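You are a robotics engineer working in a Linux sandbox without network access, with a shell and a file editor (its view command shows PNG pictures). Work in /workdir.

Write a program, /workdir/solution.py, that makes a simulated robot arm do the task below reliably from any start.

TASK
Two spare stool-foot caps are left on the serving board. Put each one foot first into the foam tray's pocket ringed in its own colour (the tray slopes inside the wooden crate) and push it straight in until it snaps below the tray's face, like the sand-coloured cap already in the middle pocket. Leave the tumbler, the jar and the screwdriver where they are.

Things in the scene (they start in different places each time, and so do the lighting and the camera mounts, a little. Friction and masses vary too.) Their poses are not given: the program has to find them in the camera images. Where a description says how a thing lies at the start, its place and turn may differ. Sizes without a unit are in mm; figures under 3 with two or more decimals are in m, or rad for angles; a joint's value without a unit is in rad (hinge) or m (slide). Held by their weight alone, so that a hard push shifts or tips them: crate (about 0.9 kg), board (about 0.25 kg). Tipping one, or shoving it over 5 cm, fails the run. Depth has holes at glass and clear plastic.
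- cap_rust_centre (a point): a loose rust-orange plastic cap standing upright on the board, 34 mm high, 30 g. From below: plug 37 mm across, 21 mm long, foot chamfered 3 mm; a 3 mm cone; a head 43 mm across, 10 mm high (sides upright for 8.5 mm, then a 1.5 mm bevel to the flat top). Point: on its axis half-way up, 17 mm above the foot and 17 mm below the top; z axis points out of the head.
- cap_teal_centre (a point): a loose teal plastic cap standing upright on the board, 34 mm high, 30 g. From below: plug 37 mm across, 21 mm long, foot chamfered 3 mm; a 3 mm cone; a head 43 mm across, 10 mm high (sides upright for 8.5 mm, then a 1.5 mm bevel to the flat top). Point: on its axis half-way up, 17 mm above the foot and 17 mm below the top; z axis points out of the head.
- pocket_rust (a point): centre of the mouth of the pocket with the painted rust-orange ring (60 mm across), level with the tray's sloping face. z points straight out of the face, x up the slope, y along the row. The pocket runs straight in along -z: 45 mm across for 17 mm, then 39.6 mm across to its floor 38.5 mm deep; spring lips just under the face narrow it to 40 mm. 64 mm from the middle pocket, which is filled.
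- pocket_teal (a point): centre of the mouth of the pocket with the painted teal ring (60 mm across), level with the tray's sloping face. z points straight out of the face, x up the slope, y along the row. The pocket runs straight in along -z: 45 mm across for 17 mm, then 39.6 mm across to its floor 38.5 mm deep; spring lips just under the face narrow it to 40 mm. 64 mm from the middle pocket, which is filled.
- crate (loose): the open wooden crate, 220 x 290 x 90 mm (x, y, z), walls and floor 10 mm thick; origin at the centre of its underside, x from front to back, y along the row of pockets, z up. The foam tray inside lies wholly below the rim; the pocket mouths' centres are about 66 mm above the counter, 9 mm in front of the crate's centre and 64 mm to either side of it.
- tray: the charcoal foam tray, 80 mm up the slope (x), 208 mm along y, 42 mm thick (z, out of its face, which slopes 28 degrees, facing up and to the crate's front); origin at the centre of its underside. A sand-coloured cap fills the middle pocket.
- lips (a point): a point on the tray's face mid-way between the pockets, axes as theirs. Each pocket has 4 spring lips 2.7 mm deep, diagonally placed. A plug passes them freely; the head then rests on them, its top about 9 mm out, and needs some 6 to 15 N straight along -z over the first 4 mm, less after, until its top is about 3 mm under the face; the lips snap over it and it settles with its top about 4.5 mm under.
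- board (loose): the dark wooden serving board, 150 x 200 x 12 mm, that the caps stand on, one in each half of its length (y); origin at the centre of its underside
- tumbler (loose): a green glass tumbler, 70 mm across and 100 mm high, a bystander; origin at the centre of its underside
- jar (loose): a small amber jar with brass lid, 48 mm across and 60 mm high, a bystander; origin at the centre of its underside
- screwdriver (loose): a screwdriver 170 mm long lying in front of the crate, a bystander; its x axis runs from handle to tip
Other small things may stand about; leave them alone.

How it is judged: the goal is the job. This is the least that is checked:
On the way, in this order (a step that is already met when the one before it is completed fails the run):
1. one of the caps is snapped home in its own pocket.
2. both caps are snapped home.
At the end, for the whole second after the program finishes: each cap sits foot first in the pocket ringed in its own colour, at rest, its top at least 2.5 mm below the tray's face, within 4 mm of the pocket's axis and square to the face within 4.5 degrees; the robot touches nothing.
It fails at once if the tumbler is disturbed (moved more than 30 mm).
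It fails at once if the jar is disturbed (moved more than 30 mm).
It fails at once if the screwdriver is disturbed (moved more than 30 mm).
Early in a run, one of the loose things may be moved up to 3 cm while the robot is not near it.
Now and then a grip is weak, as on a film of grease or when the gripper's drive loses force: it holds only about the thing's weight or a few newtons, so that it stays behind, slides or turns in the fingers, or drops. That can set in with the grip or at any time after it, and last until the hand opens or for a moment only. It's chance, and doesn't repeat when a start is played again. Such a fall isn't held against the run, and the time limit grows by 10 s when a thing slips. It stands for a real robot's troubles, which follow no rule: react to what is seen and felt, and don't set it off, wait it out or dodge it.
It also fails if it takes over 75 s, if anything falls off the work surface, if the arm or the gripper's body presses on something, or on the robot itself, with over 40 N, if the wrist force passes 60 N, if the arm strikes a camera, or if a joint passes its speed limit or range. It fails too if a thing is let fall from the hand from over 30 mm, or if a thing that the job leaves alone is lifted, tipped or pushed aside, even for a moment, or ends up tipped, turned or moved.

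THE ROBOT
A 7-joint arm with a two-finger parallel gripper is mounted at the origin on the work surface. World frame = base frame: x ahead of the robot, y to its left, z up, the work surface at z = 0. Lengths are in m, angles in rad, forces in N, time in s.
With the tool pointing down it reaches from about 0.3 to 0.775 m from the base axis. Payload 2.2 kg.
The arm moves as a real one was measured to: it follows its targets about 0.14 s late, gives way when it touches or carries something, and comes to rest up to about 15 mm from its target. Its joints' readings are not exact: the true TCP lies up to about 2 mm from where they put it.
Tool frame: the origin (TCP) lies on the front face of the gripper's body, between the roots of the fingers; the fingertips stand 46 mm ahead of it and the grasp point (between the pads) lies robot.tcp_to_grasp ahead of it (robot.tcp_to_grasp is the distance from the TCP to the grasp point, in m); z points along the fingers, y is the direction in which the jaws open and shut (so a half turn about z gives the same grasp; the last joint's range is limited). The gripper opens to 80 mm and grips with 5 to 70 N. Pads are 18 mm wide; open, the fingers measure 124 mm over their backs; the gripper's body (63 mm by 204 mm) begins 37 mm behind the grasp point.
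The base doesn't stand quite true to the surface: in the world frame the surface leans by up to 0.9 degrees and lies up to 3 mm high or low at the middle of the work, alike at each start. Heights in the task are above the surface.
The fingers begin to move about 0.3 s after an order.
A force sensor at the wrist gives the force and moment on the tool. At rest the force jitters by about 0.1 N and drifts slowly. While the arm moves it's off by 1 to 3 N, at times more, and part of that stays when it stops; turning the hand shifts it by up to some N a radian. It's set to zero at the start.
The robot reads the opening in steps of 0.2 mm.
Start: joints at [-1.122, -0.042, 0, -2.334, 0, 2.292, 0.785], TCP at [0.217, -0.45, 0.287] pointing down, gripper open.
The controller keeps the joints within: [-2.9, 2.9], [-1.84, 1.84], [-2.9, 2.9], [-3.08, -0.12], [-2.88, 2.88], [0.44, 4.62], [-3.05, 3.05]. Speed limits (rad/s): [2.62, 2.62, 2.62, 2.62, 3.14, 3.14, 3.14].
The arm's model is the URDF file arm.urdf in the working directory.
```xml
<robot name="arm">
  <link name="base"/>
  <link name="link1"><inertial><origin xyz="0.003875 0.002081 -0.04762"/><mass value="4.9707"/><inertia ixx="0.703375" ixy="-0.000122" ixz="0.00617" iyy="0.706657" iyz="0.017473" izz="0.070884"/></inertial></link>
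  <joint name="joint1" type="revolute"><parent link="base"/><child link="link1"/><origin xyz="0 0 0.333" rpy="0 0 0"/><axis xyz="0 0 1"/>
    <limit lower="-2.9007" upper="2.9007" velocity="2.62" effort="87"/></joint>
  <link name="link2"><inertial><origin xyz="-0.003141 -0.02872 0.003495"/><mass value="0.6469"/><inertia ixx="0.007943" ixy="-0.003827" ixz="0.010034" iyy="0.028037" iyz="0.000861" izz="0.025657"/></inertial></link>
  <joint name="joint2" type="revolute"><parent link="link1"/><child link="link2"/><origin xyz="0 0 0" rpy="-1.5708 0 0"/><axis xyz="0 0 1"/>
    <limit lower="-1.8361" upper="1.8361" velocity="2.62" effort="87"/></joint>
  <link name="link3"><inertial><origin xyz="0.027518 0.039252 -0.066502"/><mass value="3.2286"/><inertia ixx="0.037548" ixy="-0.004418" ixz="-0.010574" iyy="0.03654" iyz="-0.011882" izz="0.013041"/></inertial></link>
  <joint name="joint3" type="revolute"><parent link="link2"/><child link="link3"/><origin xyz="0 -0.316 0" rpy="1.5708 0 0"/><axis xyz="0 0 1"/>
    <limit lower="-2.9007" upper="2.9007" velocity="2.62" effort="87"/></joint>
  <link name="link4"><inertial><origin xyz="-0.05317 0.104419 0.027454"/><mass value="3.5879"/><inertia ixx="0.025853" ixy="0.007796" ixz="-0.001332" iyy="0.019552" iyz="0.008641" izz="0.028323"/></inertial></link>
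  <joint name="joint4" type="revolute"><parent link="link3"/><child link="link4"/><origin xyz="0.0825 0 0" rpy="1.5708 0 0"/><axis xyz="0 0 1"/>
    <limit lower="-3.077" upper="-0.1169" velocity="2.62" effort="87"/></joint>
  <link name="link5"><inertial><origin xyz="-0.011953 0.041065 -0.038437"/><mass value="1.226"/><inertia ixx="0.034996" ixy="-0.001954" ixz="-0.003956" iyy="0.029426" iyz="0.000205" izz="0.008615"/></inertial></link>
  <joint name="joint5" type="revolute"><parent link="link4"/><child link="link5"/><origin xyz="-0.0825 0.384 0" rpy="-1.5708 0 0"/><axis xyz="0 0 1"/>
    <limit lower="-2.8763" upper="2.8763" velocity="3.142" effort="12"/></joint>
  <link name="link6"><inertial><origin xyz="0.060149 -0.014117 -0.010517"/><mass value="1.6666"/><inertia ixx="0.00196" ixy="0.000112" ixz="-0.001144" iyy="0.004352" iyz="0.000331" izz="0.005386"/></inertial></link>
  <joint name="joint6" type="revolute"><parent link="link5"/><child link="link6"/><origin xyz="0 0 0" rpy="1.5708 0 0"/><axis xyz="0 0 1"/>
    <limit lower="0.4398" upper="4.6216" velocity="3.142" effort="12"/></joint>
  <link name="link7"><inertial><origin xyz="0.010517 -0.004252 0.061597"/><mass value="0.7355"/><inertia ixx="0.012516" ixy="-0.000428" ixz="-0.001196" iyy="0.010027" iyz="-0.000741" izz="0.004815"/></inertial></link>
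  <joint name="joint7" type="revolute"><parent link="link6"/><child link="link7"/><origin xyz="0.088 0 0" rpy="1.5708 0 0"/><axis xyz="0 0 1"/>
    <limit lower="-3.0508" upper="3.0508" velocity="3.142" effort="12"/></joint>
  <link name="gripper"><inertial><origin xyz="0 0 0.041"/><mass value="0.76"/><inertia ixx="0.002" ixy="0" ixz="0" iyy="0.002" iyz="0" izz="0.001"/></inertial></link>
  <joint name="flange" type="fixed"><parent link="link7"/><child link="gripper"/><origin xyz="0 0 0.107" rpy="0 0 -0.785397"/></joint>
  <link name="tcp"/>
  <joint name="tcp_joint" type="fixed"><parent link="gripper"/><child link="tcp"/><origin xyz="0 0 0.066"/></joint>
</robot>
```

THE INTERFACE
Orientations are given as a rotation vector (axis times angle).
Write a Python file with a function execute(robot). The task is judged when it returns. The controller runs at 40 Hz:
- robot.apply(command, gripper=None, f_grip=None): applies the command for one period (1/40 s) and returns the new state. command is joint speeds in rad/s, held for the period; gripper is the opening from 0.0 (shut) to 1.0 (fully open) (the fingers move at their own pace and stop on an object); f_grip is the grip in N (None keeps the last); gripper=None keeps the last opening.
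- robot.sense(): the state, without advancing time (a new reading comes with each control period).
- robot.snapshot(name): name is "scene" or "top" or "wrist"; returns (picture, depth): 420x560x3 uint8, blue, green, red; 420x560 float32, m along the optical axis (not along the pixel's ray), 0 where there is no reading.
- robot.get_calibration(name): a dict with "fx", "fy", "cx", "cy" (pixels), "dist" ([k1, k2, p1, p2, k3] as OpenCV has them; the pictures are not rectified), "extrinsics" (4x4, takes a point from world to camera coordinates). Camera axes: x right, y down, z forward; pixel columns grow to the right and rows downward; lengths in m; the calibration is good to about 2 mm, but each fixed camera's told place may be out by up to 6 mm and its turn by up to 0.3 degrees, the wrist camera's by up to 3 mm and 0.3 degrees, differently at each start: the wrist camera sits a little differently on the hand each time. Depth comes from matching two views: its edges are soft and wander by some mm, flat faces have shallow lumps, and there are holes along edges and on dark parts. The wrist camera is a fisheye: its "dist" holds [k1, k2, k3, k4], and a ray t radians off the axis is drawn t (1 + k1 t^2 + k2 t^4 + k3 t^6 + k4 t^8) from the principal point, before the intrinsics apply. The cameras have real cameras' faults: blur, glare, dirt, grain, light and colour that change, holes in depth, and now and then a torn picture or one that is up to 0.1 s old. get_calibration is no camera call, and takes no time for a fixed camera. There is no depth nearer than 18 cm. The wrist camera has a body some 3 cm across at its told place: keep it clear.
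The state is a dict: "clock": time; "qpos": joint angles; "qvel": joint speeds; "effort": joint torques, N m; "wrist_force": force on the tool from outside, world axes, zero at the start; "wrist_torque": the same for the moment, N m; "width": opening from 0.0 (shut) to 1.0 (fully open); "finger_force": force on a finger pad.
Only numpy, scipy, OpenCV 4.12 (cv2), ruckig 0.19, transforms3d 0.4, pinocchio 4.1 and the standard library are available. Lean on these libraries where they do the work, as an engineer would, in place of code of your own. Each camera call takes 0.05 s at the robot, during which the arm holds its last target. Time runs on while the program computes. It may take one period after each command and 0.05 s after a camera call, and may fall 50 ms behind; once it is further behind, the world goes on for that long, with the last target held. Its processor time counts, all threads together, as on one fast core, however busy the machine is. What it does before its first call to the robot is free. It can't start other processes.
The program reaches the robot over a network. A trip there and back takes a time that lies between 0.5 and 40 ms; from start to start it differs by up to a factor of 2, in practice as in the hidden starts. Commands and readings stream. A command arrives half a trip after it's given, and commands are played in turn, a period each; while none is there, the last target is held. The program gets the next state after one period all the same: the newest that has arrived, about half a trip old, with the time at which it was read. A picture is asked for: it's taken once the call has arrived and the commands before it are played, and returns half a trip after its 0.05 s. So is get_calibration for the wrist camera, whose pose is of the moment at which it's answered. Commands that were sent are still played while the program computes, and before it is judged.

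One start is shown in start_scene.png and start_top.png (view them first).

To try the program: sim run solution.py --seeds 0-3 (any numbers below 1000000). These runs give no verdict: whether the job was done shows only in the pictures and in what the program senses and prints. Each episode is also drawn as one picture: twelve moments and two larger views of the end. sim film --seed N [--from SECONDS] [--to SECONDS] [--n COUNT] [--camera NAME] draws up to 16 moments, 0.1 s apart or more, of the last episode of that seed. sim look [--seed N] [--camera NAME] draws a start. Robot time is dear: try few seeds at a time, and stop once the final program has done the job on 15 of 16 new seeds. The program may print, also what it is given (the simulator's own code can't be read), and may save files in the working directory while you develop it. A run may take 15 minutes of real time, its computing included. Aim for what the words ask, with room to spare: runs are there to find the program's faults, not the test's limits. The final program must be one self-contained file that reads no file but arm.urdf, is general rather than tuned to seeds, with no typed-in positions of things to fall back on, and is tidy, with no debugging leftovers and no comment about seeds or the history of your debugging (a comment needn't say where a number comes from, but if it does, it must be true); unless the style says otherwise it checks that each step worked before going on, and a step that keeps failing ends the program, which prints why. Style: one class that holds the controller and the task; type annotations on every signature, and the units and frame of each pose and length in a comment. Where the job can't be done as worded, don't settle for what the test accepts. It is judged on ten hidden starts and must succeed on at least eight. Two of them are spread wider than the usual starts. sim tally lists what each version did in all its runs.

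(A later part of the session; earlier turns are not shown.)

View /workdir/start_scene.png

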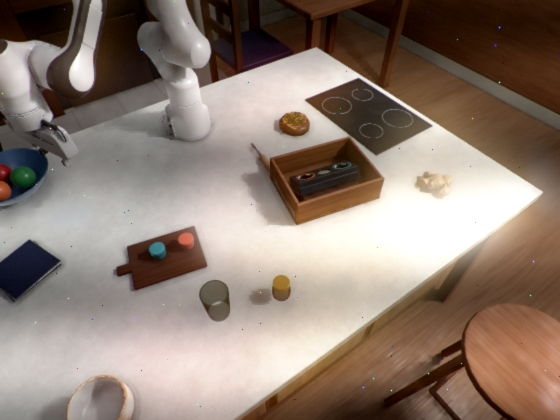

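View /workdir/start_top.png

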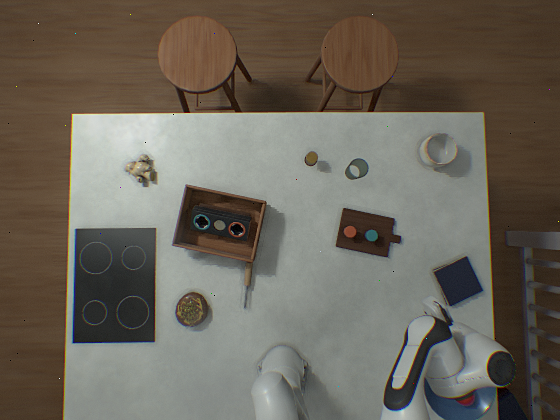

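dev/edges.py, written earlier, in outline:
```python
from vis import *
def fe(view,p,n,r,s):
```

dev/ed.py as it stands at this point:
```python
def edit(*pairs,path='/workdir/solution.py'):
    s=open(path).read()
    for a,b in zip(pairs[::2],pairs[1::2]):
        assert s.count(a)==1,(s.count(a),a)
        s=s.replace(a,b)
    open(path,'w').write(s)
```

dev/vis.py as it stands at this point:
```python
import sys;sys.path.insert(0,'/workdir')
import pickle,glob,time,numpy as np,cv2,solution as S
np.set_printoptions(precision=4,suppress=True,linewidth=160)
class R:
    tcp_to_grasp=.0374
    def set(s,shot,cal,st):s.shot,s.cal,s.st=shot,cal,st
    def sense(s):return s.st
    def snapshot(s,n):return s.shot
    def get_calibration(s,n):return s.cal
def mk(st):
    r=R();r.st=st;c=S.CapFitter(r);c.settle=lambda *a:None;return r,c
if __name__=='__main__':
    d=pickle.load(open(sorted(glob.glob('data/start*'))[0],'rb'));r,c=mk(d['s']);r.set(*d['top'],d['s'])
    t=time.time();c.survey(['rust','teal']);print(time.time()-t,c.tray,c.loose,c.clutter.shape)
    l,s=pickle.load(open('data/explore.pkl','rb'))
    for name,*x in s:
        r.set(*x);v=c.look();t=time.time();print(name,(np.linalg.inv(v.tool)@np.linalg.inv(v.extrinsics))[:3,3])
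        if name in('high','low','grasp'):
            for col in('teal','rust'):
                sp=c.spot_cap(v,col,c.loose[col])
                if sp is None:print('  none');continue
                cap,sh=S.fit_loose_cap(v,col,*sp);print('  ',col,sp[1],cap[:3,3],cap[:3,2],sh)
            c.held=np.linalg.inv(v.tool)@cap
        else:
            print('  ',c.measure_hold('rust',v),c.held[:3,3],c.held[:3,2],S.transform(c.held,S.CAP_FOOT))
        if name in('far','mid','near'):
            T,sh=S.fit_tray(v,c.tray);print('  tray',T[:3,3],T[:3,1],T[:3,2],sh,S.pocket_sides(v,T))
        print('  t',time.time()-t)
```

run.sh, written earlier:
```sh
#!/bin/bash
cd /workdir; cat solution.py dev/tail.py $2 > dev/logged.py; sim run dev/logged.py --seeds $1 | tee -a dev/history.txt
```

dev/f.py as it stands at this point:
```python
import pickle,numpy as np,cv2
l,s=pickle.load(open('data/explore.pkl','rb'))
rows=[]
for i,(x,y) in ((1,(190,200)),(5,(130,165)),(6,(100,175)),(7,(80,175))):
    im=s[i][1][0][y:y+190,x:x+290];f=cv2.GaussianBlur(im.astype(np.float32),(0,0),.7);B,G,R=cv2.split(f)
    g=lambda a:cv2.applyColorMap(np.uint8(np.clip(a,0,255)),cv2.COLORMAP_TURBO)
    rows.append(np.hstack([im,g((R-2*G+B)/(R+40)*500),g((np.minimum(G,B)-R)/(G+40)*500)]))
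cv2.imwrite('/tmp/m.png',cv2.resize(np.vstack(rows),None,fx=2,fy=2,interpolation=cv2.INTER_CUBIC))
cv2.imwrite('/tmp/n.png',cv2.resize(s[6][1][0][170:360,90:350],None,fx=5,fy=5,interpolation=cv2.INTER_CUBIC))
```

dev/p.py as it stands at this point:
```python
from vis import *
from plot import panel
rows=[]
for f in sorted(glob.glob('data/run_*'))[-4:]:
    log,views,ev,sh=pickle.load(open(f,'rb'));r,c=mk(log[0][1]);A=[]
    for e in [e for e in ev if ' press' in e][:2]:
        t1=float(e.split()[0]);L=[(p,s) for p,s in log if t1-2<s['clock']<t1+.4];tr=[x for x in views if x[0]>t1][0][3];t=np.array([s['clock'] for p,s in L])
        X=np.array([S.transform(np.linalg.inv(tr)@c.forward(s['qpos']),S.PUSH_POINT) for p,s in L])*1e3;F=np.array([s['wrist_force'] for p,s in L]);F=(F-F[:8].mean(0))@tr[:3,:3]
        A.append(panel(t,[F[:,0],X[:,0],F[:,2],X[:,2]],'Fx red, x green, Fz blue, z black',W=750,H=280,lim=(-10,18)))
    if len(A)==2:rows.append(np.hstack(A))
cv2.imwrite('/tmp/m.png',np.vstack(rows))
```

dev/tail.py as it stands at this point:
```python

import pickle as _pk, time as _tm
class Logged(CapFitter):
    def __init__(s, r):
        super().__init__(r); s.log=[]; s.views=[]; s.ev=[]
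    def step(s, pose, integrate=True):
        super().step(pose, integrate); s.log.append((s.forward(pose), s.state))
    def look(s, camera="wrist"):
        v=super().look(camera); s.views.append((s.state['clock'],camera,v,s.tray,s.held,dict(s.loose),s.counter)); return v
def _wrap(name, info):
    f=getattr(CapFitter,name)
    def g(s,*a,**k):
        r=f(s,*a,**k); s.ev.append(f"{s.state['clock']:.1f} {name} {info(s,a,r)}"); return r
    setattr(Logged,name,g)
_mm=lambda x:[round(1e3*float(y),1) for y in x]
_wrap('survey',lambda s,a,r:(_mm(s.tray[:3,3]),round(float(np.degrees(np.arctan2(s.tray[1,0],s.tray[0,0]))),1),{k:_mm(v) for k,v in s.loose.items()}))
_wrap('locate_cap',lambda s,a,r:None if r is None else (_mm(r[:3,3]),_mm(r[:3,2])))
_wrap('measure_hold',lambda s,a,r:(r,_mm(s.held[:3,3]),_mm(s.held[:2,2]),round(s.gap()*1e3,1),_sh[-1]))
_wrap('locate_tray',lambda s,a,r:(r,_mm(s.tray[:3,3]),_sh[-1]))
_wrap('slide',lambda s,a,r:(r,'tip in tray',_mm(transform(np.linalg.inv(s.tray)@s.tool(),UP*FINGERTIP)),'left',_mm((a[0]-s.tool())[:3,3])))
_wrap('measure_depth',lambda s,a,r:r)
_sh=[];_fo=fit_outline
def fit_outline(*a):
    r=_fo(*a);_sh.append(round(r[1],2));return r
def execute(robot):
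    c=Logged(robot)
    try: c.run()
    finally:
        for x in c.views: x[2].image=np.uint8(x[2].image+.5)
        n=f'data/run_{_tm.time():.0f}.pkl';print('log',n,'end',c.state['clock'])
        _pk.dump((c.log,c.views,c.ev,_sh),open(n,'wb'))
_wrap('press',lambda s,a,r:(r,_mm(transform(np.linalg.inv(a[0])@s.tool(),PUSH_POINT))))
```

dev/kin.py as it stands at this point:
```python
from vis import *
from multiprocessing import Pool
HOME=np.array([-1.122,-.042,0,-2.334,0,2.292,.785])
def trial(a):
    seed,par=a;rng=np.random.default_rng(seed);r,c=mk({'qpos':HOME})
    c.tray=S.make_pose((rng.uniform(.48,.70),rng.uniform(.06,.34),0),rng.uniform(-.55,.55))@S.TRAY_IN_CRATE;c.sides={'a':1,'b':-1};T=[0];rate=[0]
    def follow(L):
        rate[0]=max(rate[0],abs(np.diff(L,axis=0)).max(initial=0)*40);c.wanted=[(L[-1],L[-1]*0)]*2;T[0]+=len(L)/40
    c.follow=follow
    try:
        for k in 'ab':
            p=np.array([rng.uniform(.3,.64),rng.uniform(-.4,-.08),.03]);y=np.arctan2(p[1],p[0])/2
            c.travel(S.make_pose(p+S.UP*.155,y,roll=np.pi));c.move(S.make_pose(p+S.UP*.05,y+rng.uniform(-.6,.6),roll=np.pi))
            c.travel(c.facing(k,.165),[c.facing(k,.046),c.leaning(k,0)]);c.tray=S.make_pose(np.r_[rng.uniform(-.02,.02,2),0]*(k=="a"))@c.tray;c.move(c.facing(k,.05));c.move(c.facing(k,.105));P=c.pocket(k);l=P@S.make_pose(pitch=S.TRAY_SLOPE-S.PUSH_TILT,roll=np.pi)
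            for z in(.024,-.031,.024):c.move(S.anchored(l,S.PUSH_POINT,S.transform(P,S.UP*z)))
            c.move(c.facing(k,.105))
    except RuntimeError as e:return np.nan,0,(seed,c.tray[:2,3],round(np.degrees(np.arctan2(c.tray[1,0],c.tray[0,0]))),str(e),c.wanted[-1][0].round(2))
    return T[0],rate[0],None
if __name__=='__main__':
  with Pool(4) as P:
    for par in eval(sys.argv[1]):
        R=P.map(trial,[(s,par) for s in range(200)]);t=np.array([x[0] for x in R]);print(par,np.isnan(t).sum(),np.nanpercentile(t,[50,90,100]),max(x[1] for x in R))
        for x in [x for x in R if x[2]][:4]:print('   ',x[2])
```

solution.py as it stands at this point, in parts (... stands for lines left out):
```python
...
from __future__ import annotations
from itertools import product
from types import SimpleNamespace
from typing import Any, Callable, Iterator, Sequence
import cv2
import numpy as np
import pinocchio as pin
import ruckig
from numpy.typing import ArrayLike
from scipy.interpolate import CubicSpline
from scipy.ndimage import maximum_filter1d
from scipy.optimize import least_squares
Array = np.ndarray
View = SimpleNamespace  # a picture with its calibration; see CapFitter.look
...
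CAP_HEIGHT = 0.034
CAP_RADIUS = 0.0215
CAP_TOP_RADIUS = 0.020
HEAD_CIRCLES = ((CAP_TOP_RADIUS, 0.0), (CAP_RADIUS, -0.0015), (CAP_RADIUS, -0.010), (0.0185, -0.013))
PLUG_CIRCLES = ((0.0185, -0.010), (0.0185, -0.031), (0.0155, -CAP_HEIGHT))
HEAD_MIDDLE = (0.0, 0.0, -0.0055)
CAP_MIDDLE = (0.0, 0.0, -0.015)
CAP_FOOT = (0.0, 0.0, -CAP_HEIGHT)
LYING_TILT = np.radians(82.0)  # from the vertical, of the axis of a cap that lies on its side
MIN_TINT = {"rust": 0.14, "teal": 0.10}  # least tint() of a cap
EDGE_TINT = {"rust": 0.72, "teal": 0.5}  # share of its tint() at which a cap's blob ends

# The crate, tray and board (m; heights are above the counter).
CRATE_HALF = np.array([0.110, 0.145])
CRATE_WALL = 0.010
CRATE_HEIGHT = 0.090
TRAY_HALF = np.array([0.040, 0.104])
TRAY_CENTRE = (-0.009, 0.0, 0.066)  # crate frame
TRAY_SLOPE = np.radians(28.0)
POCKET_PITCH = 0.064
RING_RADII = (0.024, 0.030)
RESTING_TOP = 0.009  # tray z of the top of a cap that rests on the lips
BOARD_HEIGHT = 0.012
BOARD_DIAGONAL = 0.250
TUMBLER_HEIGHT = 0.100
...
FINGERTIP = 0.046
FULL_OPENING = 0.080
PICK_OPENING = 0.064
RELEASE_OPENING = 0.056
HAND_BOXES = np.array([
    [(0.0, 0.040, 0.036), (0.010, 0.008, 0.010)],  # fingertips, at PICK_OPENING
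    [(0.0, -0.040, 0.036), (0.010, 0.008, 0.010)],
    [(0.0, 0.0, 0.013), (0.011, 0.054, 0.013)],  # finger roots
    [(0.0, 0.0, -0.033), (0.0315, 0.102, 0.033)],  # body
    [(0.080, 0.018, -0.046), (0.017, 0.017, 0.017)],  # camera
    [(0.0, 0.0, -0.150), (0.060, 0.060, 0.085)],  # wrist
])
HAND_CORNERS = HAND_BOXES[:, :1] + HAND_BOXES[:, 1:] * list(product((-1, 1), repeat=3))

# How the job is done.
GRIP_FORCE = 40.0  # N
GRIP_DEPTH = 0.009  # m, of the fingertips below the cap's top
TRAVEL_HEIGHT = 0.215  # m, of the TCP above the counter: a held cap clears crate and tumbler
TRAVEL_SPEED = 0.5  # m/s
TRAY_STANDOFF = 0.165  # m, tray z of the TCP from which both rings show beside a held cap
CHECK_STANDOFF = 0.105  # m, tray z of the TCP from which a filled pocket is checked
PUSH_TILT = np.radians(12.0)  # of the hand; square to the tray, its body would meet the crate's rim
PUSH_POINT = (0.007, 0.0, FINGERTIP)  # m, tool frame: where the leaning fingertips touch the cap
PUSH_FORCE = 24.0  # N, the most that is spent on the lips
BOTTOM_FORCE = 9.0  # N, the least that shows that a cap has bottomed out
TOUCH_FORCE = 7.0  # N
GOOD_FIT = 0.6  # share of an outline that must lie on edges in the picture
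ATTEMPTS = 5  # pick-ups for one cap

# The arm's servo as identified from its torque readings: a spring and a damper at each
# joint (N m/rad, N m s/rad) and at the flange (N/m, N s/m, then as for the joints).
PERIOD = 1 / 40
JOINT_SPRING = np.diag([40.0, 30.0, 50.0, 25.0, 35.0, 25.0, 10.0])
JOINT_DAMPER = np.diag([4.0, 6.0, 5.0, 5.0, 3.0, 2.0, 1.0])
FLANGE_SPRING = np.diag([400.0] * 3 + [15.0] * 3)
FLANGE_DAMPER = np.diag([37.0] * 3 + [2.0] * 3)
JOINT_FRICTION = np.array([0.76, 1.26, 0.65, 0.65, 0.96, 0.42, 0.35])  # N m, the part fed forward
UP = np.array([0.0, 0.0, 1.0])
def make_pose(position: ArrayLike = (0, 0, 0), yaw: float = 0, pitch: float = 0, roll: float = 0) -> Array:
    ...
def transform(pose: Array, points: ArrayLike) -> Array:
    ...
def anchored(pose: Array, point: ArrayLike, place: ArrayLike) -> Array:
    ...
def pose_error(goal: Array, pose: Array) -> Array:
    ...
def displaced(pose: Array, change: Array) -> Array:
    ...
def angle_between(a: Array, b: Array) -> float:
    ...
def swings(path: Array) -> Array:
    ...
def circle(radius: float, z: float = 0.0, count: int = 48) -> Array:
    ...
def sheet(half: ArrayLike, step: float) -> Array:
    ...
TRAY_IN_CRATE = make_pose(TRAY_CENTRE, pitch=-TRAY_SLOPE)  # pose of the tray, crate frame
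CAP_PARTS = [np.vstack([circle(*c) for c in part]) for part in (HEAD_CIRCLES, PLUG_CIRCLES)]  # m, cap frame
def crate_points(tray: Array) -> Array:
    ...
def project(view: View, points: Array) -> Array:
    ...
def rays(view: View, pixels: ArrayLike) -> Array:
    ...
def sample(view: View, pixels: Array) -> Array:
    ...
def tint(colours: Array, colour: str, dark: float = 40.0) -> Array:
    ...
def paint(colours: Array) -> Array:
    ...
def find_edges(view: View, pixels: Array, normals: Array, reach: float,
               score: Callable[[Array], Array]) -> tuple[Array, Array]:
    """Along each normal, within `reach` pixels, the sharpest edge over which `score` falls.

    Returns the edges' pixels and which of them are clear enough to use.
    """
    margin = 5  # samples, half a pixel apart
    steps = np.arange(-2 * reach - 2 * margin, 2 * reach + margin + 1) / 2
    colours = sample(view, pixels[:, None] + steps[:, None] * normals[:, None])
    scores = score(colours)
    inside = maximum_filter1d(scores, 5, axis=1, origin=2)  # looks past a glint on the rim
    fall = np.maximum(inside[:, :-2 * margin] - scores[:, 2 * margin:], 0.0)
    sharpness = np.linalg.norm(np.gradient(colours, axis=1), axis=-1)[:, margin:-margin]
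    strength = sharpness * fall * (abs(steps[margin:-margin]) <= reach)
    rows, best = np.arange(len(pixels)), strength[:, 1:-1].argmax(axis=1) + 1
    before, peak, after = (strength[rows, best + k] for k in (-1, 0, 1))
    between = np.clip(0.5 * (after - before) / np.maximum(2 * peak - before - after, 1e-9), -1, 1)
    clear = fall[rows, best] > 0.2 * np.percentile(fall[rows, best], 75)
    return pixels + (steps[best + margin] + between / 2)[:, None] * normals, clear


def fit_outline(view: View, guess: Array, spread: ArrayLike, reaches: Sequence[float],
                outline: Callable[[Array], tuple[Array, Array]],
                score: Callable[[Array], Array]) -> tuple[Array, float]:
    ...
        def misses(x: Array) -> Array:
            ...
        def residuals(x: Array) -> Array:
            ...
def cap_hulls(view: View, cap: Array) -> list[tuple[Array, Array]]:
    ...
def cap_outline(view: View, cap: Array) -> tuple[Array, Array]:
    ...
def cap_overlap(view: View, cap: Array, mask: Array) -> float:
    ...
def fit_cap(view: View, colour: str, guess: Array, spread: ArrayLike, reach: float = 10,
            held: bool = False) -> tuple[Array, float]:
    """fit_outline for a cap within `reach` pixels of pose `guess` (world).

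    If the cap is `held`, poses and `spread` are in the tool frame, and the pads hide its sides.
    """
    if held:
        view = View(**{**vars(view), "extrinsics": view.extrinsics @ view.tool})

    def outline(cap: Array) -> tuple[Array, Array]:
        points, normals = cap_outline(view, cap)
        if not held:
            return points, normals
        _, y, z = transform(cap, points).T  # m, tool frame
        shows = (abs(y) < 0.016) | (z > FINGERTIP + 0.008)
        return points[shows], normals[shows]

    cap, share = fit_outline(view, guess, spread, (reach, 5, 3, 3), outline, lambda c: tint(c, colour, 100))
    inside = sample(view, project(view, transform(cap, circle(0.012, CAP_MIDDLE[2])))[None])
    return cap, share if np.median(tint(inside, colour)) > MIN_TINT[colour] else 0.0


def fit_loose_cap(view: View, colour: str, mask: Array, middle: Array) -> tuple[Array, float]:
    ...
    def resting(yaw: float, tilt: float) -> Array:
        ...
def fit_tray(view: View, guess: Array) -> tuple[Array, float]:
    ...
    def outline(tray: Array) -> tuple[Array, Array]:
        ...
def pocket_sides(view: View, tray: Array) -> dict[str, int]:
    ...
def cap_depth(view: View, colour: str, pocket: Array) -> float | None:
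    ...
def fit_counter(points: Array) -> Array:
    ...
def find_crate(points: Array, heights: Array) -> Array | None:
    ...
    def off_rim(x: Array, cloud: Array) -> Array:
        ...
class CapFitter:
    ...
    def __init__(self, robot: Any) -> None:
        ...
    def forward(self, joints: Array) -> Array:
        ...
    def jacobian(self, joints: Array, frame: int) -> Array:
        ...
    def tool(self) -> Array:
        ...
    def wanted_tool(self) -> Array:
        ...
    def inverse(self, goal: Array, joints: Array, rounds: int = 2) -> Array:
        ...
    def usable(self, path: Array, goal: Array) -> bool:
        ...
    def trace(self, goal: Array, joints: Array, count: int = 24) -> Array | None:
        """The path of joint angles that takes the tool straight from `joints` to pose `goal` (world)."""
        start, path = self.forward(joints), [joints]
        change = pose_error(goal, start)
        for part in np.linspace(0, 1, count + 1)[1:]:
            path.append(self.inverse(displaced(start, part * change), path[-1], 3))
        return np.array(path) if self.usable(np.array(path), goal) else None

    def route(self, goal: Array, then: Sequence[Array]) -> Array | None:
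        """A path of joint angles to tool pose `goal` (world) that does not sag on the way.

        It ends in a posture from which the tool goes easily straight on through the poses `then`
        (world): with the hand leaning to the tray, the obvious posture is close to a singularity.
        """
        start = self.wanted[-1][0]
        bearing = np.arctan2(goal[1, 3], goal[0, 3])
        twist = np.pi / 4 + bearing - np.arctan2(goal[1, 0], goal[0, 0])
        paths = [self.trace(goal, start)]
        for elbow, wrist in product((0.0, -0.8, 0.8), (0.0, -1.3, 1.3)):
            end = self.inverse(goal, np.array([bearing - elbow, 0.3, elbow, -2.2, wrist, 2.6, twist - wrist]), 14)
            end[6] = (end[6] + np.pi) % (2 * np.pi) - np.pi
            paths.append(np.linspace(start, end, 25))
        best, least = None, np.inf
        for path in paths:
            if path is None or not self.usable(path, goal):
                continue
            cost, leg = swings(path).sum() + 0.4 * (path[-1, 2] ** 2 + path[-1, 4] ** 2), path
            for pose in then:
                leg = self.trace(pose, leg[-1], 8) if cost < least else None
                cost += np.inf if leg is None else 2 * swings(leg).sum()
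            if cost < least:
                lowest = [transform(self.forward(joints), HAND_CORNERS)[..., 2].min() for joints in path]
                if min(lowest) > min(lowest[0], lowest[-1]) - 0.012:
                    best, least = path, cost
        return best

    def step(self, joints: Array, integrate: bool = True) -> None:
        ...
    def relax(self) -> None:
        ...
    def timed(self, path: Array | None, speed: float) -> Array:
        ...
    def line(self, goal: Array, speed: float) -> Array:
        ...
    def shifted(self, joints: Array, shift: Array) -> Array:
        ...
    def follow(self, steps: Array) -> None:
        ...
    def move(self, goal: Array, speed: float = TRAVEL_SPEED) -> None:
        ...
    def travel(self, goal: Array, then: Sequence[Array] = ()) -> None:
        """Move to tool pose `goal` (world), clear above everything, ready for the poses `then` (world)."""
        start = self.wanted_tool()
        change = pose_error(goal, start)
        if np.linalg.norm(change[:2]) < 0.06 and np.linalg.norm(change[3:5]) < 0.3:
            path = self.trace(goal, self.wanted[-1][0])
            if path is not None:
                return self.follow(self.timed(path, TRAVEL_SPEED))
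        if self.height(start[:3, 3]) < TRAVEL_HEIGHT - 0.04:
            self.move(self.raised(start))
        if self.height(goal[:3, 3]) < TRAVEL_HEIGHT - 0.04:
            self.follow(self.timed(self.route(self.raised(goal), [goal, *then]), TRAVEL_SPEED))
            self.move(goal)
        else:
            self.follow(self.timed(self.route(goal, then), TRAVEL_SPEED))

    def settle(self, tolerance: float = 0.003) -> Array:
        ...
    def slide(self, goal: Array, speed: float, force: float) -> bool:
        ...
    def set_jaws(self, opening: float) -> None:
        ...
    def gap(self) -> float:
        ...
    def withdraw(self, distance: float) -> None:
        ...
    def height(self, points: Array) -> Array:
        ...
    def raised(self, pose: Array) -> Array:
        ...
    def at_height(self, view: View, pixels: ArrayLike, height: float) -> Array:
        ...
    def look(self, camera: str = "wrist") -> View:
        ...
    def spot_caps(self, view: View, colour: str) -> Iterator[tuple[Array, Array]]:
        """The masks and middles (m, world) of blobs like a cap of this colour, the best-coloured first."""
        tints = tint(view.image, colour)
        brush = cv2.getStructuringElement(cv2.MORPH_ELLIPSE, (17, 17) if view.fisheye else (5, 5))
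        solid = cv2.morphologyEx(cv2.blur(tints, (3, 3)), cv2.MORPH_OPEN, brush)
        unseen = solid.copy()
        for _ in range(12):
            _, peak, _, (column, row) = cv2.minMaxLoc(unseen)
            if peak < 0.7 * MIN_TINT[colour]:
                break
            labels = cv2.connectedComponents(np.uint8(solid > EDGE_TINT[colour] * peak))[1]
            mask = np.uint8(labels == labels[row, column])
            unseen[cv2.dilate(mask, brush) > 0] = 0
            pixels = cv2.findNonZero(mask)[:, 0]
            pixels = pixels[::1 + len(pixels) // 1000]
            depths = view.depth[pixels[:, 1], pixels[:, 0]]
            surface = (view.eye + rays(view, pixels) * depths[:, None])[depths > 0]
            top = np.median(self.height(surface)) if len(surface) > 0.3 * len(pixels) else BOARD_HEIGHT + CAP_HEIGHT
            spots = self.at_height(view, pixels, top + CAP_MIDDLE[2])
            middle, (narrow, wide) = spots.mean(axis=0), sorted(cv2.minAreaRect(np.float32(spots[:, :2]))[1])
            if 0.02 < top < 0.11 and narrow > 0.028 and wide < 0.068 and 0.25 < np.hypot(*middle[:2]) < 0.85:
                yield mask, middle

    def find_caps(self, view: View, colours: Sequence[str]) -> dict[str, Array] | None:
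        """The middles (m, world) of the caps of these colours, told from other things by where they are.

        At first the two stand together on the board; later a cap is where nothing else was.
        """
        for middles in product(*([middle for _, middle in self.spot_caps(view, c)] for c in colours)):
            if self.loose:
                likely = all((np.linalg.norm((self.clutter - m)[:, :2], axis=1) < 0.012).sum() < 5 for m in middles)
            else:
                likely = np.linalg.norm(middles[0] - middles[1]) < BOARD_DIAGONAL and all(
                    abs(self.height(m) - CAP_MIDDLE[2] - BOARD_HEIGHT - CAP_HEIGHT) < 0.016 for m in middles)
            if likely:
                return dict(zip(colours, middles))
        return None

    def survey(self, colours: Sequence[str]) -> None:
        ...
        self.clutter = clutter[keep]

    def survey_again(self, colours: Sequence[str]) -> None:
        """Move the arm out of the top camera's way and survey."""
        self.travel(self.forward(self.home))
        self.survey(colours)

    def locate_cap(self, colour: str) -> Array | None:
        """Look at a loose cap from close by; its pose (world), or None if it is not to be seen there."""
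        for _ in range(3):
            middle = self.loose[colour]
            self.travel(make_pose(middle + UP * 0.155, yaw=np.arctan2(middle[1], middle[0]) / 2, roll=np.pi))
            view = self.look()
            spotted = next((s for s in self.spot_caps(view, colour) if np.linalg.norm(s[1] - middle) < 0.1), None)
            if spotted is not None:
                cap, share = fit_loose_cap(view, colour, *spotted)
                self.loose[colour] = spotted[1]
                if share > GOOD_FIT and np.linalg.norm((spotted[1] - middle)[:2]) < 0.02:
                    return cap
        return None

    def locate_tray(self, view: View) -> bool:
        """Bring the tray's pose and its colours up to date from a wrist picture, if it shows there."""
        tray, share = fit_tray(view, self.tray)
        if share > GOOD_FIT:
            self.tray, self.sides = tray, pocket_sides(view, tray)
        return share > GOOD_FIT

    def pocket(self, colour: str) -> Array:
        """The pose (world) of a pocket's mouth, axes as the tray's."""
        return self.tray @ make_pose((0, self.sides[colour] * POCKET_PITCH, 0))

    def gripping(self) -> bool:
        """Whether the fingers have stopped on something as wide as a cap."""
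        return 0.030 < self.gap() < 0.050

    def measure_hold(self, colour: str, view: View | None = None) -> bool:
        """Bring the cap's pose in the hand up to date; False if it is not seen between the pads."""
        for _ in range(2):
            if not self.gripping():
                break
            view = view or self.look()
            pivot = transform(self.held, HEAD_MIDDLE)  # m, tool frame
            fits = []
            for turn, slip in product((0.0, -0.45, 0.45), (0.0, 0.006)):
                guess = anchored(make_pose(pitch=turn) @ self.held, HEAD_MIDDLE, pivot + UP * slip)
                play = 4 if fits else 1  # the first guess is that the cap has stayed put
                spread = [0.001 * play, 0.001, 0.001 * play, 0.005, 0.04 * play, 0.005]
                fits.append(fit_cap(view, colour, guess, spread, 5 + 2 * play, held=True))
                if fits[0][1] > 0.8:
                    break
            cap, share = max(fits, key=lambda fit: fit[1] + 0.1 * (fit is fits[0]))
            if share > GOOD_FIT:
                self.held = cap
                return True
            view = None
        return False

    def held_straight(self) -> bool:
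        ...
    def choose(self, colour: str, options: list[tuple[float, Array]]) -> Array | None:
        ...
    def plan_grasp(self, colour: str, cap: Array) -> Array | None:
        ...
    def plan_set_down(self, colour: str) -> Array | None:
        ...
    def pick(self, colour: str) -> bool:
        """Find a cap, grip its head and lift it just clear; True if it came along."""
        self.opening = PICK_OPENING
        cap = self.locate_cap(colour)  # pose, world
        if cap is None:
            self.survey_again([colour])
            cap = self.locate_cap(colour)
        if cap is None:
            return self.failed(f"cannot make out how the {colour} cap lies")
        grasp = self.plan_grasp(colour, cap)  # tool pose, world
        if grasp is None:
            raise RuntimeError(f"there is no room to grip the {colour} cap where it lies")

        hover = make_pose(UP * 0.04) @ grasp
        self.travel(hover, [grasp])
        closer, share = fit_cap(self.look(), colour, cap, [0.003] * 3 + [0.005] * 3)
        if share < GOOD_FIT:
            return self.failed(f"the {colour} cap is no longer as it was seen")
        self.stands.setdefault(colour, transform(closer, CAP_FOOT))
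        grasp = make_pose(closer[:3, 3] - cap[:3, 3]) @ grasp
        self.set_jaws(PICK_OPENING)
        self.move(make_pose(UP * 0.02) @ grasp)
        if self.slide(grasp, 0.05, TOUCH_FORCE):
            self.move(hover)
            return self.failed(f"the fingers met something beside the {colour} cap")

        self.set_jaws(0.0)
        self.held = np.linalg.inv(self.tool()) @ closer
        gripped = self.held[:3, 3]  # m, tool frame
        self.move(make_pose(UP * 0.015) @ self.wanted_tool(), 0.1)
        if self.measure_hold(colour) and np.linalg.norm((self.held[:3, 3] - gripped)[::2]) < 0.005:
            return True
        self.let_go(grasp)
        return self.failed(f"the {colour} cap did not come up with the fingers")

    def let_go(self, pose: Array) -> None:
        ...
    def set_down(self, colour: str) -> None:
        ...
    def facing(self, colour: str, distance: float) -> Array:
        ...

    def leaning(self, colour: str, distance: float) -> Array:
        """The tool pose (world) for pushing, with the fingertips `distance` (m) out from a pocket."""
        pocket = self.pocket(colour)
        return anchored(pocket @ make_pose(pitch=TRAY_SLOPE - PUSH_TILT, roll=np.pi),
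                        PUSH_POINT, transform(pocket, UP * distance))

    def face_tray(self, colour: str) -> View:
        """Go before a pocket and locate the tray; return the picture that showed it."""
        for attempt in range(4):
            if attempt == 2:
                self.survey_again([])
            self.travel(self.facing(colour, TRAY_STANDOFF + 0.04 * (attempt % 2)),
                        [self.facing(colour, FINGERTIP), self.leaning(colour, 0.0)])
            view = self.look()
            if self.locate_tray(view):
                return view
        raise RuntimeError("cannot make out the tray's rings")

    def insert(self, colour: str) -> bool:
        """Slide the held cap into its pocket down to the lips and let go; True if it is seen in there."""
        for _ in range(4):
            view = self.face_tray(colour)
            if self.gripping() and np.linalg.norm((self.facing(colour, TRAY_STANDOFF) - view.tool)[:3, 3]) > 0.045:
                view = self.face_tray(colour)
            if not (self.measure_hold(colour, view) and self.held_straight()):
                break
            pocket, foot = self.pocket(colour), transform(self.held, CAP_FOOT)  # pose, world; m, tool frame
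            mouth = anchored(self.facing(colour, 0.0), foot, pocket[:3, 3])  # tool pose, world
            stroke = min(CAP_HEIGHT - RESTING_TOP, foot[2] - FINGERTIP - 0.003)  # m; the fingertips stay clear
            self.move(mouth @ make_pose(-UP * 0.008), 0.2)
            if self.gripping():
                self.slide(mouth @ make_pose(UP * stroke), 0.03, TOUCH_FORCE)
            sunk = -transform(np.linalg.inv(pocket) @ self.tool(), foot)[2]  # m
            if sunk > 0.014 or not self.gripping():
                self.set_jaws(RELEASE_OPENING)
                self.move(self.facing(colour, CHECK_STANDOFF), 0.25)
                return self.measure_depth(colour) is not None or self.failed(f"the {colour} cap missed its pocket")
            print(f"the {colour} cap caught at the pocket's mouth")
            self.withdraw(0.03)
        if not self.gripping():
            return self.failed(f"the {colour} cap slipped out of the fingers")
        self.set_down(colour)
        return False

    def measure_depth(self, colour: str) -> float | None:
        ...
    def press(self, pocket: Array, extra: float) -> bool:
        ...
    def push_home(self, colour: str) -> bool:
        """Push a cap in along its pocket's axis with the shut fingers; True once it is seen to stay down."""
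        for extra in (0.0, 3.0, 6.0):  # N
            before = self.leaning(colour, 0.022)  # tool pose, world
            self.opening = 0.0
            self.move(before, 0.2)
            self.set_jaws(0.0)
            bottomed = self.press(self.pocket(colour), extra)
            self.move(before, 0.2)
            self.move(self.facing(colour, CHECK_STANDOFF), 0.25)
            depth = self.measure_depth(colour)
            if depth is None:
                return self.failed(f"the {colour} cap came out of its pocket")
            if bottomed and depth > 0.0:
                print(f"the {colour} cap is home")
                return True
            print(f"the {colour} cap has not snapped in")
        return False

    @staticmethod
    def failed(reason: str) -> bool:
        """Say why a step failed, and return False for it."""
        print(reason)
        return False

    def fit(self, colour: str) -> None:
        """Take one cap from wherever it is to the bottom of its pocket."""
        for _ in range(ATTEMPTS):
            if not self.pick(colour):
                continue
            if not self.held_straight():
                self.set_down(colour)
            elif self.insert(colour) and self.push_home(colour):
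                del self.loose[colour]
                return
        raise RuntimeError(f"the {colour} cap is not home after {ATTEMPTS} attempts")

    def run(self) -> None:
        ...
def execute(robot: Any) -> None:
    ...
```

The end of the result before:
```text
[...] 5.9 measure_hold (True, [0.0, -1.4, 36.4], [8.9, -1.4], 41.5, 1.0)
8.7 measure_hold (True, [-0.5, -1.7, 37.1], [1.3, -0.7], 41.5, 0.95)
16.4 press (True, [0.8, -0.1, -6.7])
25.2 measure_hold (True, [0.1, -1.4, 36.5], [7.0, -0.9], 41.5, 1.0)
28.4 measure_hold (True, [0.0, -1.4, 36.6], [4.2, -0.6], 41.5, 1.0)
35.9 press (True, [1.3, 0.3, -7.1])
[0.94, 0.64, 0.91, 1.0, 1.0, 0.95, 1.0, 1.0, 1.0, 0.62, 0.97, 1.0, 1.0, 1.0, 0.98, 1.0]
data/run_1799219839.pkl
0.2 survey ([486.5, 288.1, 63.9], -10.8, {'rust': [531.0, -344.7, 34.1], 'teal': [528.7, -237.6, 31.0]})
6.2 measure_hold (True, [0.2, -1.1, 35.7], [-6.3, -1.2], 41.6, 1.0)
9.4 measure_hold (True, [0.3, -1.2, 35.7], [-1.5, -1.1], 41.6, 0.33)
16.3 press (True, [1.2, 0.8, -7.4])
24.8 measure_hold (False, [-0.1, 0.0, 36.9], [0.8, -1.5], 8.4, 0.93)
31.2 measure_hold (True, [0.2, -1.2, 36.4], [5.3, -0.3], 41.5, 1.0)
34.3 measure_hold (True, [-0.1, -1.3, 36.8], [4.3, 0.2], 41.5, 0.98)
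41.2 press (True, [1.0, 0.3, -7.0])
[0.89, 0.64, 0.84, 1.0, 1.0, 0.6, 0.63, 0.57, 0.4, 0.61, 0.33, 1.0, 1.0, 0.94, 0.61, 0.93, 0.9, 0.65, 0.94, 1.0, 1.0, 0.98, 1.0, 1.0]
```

```bash
cd /workdir; sed -i 's/_tm.time():.0f/_tm.time():.3f/' dev/tail.py; cat > dev/i.py <<'E'
from edges import *
log,views,ev,sh=pickle.load(open('data/run_1799219839.pkl','rb'))
for x in views:x[2].image=np.float32(x[2].image)
A=[np.uint8(views[4][2].image)]
cap,s=S.fit_cap(views[4][2],'teal',views[4][4],[.001]*3+[.005,.04,.005],7,True);A.append(draw((420,420),f'{s:.2f}'))
print([round(x[0],1) for x in views])
r,c=mk(log[0][1]);_,_,v,c.tray,c.held,c.loose,c.counter=views[1];m,mid=next(c.spot_caps(v,'teal'));cap,s=S.fit_loose_cap(v,'teal',m,mid);cap,s=S.fit_cap(views[2][2],'teal',cap,[.003]*3+[.005]*3);A.append(draw((420,420),f'{s:.2f}'))
cv2.imwrite('/tmp/m.png',np.hstack(A))
print([(round(s['clock'],2),round(s['width']*80,1),round(s['finger_force'],1)) for p,s in log if 23.6<s['clock']<24.9][::2])
for f in sorted(glob.glob('data/run_*')):
    log,views,ev,sh=pickle.load(open(f,'rb'));v=views[0][2];v.image=np.float32(v.image);c.counter=views[1][6]
    print([[(round(float(c.height(mid))*1e3+15,1),round(float(np.median(S.tint(v.image,k)[m>0])),2),int(m.sum())) for m,mid in c.spot_caps(v,k)] for k in('rust','teal')],S.pocket_sides(v,views[1][3]))
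E
python3 dev/i.py; sed -i 's/rng.uniform(.48,.70)/rng.uniform(.41,.55)/; s/\[:4\]:print/[:14]:print/' dev/kin.py;  OMP_NUM_THREADS=1 python3 dev/kin.py "[None]"
```

View /tmp/m.png

```text
[0.2, 2.0, 3.4, 6.2, 9.4, 13.4, 18.0, 21.1, 22.2, 27.4, 28.4, 31.2, 34.3, 38.3, 43.0]
[(23.62, 64.0, 0.0), (23.67, 64.0, 0.0), (23.72, 64.0, 0.0), (23.77, 64.0, 0.0), (23.82, 64.0, 0.0), (23.87, 64.0, 0.0), (23.92, 64.0, 0.0), (23.97, 64.0, 0.0), (24.02, 63.3, 0.0), (24.07, 60.0, 0.0), (24.12, 55.6, 0.0), (24.17, 50.8, 0.0), (24.22, 45.9, 0.0), (24.27, 41.6, 40.1), (24.32, 41.5, 40.0), (24.37, 41.5, 40.0), (24.42, 41.5, 40.0), (24.47, 42.0, 12.6), (24.52, 42.1, 2.3), (24.57, 42.1, 1.2), (24.62, 42.1, 1.1), (24.67, 38.0, 0.0), (24.72, 28.0, 0.0), (24.77, 18.2, 0.0), (24.82, 8.4, 0.0), (24.87, 3.0, 0.0)]
[[(38.2, 0.24, 109), (79.2, 0.39, 151)], [(43.6, 0.34, 91)]] {'rust': -1, 'teal': 1}
[[(79.6, 0.44, 147), (41.1, 0.23, 99)], [(43.0, 0.33, 91)]] {'rust': -1, 'teal': 1}
[[(43.2, 0.24, 128), (80.1, 0.4, 156)], [(42.3, 0.32, 95)]] {'rust': -1, 'teal': 1}
[[(78.6, 0.42, 174), (39.7, 0.24, 120)], [(44.8, 0.3, 83)]] {'rust': -1, 'teal': 1}
[[(43.5, 0.26, 111), (36.2, 0.2, 207)], [(44.3, 0.33, 89)]] {'rust': -1, 'teal': 1}
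[[(42.9, 0.24, 120), (78.4, 0.42, 135), (32.6, 0.21, 206)], [(43.0, 0.38, 104)]] {'rust': -1, 'teal': 1}
[[(79.6, 0.44, 147), (41.1, 0.23, 99)], [(43.0, 0.33, 91)]] {'rust': -1, 'teal': 1}
[[(38.2, 0.24, 109), (79.2, 0.39, 151)], [(43.6, 0.34, 91)]] {'rust': -1, 'teal': 1}
[[(79.6, 0.44, 137), (35.1, 0.26, 136)], [(41.7, 0.36, 101)]] {'rust': -1, 'teal': 1}
[[(43.8, 0.23, 117)], [(43.8, 0.29, 95)]] {'rust': -1, 'teal': 1}
[[(81.3, 0.43, 131), (44.7, 0.24, 124), (77.9, 0.41, 200)], [(42.6, 0.34, 88)]] {'rust': -1, 'teal': 1}
None 11 [22.35  23.535 26.425] 2.175870711863989
    (11, array([0.4019, 0.184 ]), 6, 'the arm cannot reach where it has to go', array([-0.63,  0.51,  0.35, -1.79, -0.22,  2.26,  0.92]))
    (17, array([0.5165, 0.109 ]), 4, 'the arm cannot reach where it has to go', array([-2.68, -0.24,  2.66, -2.67, -0.5 ,  3.41,  1.26]))
    (25, array([0.4436, 0.0743]), -18, 'the arm cannot reach where it has to go', array([-2.16, -0.16,  2.34, -2.81,  0.34,  3.1 ,  0.95]))
    (36, array([0.4285, 0.1827]), 25, 'the arm cannot reach where it has to go', array([ 1.07,  0.14, -0.47, -2.86,  0.08,  3.47,  0.89]))
    (44, array([0.4047, 0.1267]), -6, 'the arm cannot reach where it has to go', array([-0.86,  0.3 ,  0.51, -2.14, -0.21,  2.39,  0.2 ]))
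    (75, array([0.4481, 0.1192]), 10, 'the arm cannot reach where it has to go', array([-1.74, -0.21,  2.21, -2.85, -0.03,  3.44,  1.15]))
    (85, array([0.3965, 0.199 ]), -2, 'the arm cannot reach where it has to go', array([-1.73, -0.16,  2.24, -2.82,  0.44,  3.1 ,  0.91]))
    (92, array([0.4666, 0.0628]), -9, 'the arm cannot reach where it has to go', array([-2.19, -0.28,  2.56, -2.59,  0.29,  3.  ,  1.07]))
    (142, array([0.4042, 0.0886]), 9, 'the arm cannot reach where it has to go', array([-0.68,  0.51,  0.49, -1.82, -0.3 ,  2.26,  0.37]))
    (162, array([0.4008, 0.1124]), 9, 'the arm cannot reach where it has to go', array([-1.29, -0.56,  1.6 , -2.85, -1.04,  3.63,  2.18]))
    (185, array([0.4128, 0.2038]), -9, 'the arm cannot reach where it has to go', array([-0.14, -0.35,  0.5 , -2.96, -0.91,  3.05,  2.2 ]))
```

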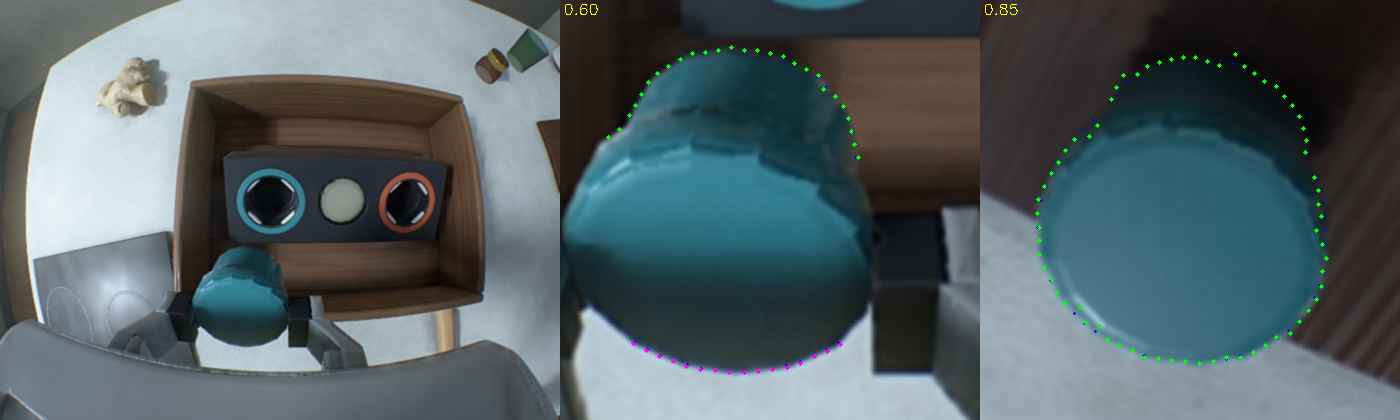

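```bash
cd /workdir/dev; python3 - <<'E'
from ed import edit
s=open('../solution.py').read()
def between(a,b):return s[s.index(a):s.index(b)]
edit('''    sharpness = np''','''    fall += 0.15 * np.percentile(fall.max(axis=1), 75)  # where shade takes the colour, sharpness will do
    sharpness = np''',
'clear = fall[rows, best] > 0.2 * np.percentile(fall[rows, best], 75)','clear = peak > 0.04 * np.percentile(peak, 75)',
'np.median(tint(inside, colour)) > MIN_TINT[colour]','np.percentile(tint(inside, colour), 75) > MIN_TINT[colour]',
'{"rust": 0.14, "teal": 0.10}','{"rust": 0.10, "teal": 0.07}','0.7 * MIN_TINT','MIN_TINT',
'CAP_HEIGHT) < 0.016','CAP_HEIGHT) < 0.02',
'''    def route(''','''    def effort(self, joints: Array, poses: Sequence[Array]) -> float:
        """How far (rad) the joints must turn to take the tool straight through these poses (world)."""
        total = 0.0
        for pose in poses:
            path = self.trace(pose, joints, 8)
            if path is None:
                return np.inf
            total, joints = total + swings(path).sum(), path[-1]
        return total

    def route(''',
between('            cost, leg = swings','            if cost < least:\n                lowest'),
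'''            cost = swings(path).sum() + 0.4 * (path[-1, 2] ** 2 + path[-1, 4] ** 2)
            if cost < least:
                cost += 3 * self.effort(path[-1], then)
''',
'''            end[6] = (end[6] + np.pi) % (2 * np.pi) - np.pi
''','''            if abs(end[2]) > 0.6 * np.pi:  # the same elbow without the twist in the shoulder
                end[:3] = end[0] + np.pi, -end[1], end[2] + np.pi
            end[::2] = (end[::2] + np.pi) % (2 * np.pi) - np.pi
''','twist - wrist]), 14)','twist - wrist]), 18)',
'''            if path is not None:
                return self.follow(self.timed(path, TRAVEL_SPEED))
''','''            if path is not None and self.effort(path[-1], then) < EASY_EFFORT:
                self.follow(self.timed(path, TRAVEL_SPEED))
                return
''','GOOD_FIT = ','EASY_EFFORT = 1.5  # rad; see CapFitter.effort\nGOOD_FIT = ',
between('        for attempt in range(4):\n            if attempt == 2','            if not (self.measure_hold(colour, view)'),
'''        for attempt in range(4):
            if attempt == 2:
                self.survey_again([])
            for last in (False, True):  # the crate may have moved, and call for a second look
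                self.travel(self.facing(colour, TRAY_STANDOFF + 0.04 * (attempt % 2)), self.working_poses(colour))
                view = self.look()
                if not self.locate_tray(view):
                    break
                aside = np.linalg.norm(transform(np.linalg.inv(self.pocket(colour)), view.tool[:3, 3])[:2])  # m
                if last or (aside < 0.045 and self.effort(self.wanted[-1][0], self.working_poses(colour)) < EASY_EFFORT):
                    return view
        raise RuntimeError("cannot make out the tray's rings")

    def insert(self, colour: str) -> bool:
        """Slide the held cap into its pocket down to the lips and let go; True if it is seen in there."""
        for _ in range(4):
            view = self.face_tray(colour)
''',
'''    def face_tray(''','''    def working_poses(self, colour: str) -> list[Array]:
        """The deepest tool poses (world) of inserting and of pushing at a pocket."""
        return [self.facing(colour, FINGERTIP), self.leaning(colour, 0.0)]

    def face_tray(''',
'''            self.move(before, 0.2)
            self.move(self.facing(colour, CHECK_STANDOFF), 0.25)
''','''            self.move(self.leaning(colour, CHECK_DISTANCE), 0.25)
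''','self.facing(colour, CHECK_STANDOFF)','self.facing(colour, CHECK_DISTANCE + FINGERTIP)',
'CHECK_STANDOFF = 0.105  # m, tray z of the TCP from which a filled pocket is checked','CHECK_DISTANCE = 0.065  # m, tray z of the fingertips while a filled pocket is checked',
'''            before = self.leaning(colour, 0.022)  # tool pose, world
''','','self.move(before, 0.2)','self.move(self.leaning(colour, 0.022), 0.2)',
'''return self.measure_depth(colour) is not None or self.failed(f"the {colour} cap missed its pocket")''','''return self.measure_depth(colour) is not None or self.lost(colour, "missed its pocket")''',
'self.failed(f"the {colour} cap slipped out of the fingers")','self.lost(colour, "slipped out of the fingers")',
'self.failed(f"the {colour} cap came out of its pocket")','self.lost(colour, "came out of its pocket")',
'''    def fit(self''','''    def lost(self, colour: str, how: str) -> bool:
        """Say how a cap went missing, find it again, and return False for the step that lost it."""
        print(f"the {colour} cap {how}")
        self.survey_again([colour])
        return False

    def fit(self''')
E
cd ..; python3 - <<'E'
s=open('dev/kin.py').read()
s=s.replace('@c.tray;c.move(c.facing(k,.05));','@c.tray;c.effort(c.wanted[-1][0],c.working_poses(k))<S.EASY_EFFORT or c.travel(c.facing(k,.165),c.working_poses(k));c.move(c.facing(k,.08));c.move(c.facing(k,.05));').replace('(.024,-.031,.024)','(.024,-.031,.065)').replace('            c.move(c.facing(k,.105))\n','')
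open('dev/kin.py','w').write(s)
E
OMP_NUM_THREADS=1 python3 dev/kin.py "[None]"; python3 dev/i.py >/dev/null
cat > dev/regress.py <<'E'
from vis import *
for f in sorted(glob.glob('data/run_*')):
    log,views,ev,sh=pickle.load(open(f,'rb'));r,c=mk(log[0][1]);out=[]
    for x in views:x[2].image=np.float32(x[2].image)
    for e in ev:
        t,n=e.split()[:2];i=min(range(len(views)),key=lambda i:abs(views[i][0]-float(t)));tt,_,v,c.tray,c.held,c.loose,c.counter=views[i]
        if abs(tt-float(t))>.1 or not c.loose:continue
        col=min(c.loose,key=lambda k:np.linalg.norm(c.loose[k]-c.tray[:3,3]))
        if n=='measure_hold':cap,s=S.fit_cap(v,col,c.held,[.001]*3+[.005,.04,.005],7,True);out.append(f'h{s:.2f}/{np.linalg.norm((cap-c.held)[[0,2],3])*1e3:.1f}')
        if n=='locate_tray':out.append(f't{S.fit_tray(v,c.tray)[1]:.2f}')
        if n=='locate_cap':
            sp=next(c.spot_caps(v,col),None)
            if sp:cap,s=S.fit_loose_cap(v,col,*sp);out.append(f'c{s:.2f}/{cap[2,2]:.0f}')
    print(*out)
E
python3 dev/regress.py
cat > dev/drop.py <<'E'

# development only: let go of the first cap in mid-transit, to exercise the recovery
_step=Logged.step
def _dropping(s,j,integrate=True):
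    if not hasattr(s,'t_drop') and s.gripping() and s.opening==0 and s.tool()[2,3]>.17: s.t_drop=s.state['clock']+DELAY
    t=s.state['clock']-getattr(s,'t_drop',1e9)
    if 0<t<.2: s.opening=.05
    elif .2<=t<.4: s.opening=0.
    _step(s,j,integrate)
Logged.step=_dropping
DELAY=.35
E
dev/run.sh 10-11 dev/drop.py
```

```text
None 13 [21.65  23.345 27.4  ] 1.7755697560221773
    (11, array([0.4019, 0.184 ]), 6, 'the arm cannot reach where it has to go', array([-1.09,  0.72,  0.92, -1.76, -0.67,  2.13,  1.18]))
    (17, array([0.5165, 0.109 ]), 4, 'the arm cannot reach where it has to go', array([-2.68, -0.24,  2.66, -2.67, -0.51,  3.41,  1.27]))
    (24, array([0.4622, 0.1562]), 5, 'the arm cannot reach where it has to go', array([-1.28,  0.54,  1.09, -2.1 , -0.64,  2.27,  0.84]))
    (25, array([0.4436, 0.0743]), -18, 'the arm cannot reach where it has to go', array([-2.16, -0.16,  2.34, -2.81,  0.34,  3.1 ,  0.95]))
    (29, array([0.4038, 0.1968]), 1, 'the arm cannot reach where it has to go', array([-2.6 ,  0.21,  1.76, -2.55, -0.34,  2.49,  0.28]))
    (44, array([0.4047, 0.1267]), -6, 'the arm cannot reach where it has to go', array([-1.09,  0.35,  0.75, -2.14, -0.34,  2.37,  0.29]))
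    (79, array([0.5298, 0.071 ]), 27, 'the arm cannot reach where it has to go', array([ 1.59,  0.38, -2.05, -2.72,  0.55,  2.45,  0.1 ]))
    (136, array([0.4375, 0.0719]), -24, 'the arm cannot reach where it has to go', array([-2.29,  0.68,  1.82, -2.69, -0.9 ,  2.26,  1.22]))
    (142, array([0.4042, 0.0886]), 9, 'the arm cannot reach where it has to go', array([-0.68,  0.51,  0.49, -1.82, -0.3 ,  2.26,  0.37]))
    (165, array([0.4507, 0.2384]), 17, 'the arm cannot reach where it has to go', array([-2.17, -0.22,  2.45, -2.74, -0.45,  3.44,  1.28]))
    (185, array([0.4128, 0.2038]), -9, 'the arm cannot reach where it has to go', array([-0.14, -0.35,  0.5 , -2.96, -0.91,  3.05,  2.2 ]))
    (189, array([0.4568, 0.082 ]), -2, 'the arm cannot reach where it has to go', array([-2.13,  0.28,  1.48, -2.47, -0.44,  2.45,  0.29]))
    (193, array([0.4714, 0.1279]), 13, 'the arm cannot reach where it has to go', array([-1.52,  0.44,  1.23, -2.28, -0.6 ,  2.34,  0.59]))
c0.98/1 h0.98/0.5 t1.00 t0.96 h0.79/0.1 t1.00 t0.97 t0.98
c1.00/1 h1.00/0.6 t1.00 t0.98 h0.95/0.1 t0.91 t1.00
c0.92/1 h0.95/0.4 t1.00 t0.98 h0.86/0.2 t1.00 t1.00 c0.94/1 h1.00/0.6 t0.96 h0.82/0.4 t1.00 t1.00
c0.86/1 h0.98/0.7 t1.00 t0.97 h0.86/0.3 t1.00 t1.00 c0.92/1 h1.00/0.5 t0.97 h0.81/0.4 t1.00 t1.00
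c1.00/1 h1.00/0.4 t1.00 t0.98 h0.84/0.1 t1.00 t1.00 c0.94/1 h1.00/0.4 t0.96 h0.80/0.6 t1.00 t1.00
c0.97/1 h1.00/0.9 t0.99 t0.96 h0.86/0.4 t1.00 t1.00 c0.94/1 h1.00/0.5 t0.95 h0.86/0.3 t0.98 t1.00
c0.98/1 h1.00/0.9 t1.00 h1.00/0.1 t0.94 t1.00 c0.94/1 h0.95/0.3 t1.00 h1.00/0.1 t0.97 t1.00
c0.98/1 h0.98/0.3 t1.00 h0.95/0.7 t1.00 t1.00 c0.97/1 h1.00/0.4 t1.00 h0.98/0.8 t1.00 t1.00
c0.98/1 h0.96/0.5 t1.00 h1.00/0.3 t1.00 t1.00 c0.95/1 h0.98/0.4 t1.00 h1.00/0.2 t0.98 t1.00
c0.94/1 h1.00/0.5 t1.00 h0.93/0.8 t1.00 t1.00 c1.00/1 h1.00/0.4 t1.00 h1.00/0.1 t1.00 t1.00
c0.86/1 h1.00/1.2 t1.00 h0.98/0.3 t1.00 t1.00 c0.92/1 c0.90/1 h1.00/0.5 t1.00 h0.98/0.5 t1.00 t1.00
seed 10: ran (82.14 s, 0.89 s of it while the program computed)
  peaks (forces smoothed over 0.04 s; joint_speed as a share of its limit): {'wrist_N': 12.06, 'joint_speed': 0.66}
  printed:
    the teal cap slipped out of the fingers
    the teal cap is held askew: setting it down
    the teal cap is held askew: setting it down
    the teal cap is home
    the rust cap is home
    done: both caps are home
    log data/run_1799220508.609.pkl end 80.725
seed 11: ran (16.85 s, 0.42 s of it while the program computed)
  peaks (forces smoothed over 0.04 s; joint_speed as a share of its limit): {'wrist_N': 2.23, 'joint_speed': 0.46}
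  printed:
    the teal cap slipped out of the fingers
    stopped: there is no room to grip the teal cap where it lies
    log data/run_1799220414.109.pkl end 15.55
seed 10 drawn, picture: /workdir/pics/film_16_10.png
seed 11 drawn, picture: /workdir/pics/film_16_11.png
2 run
```

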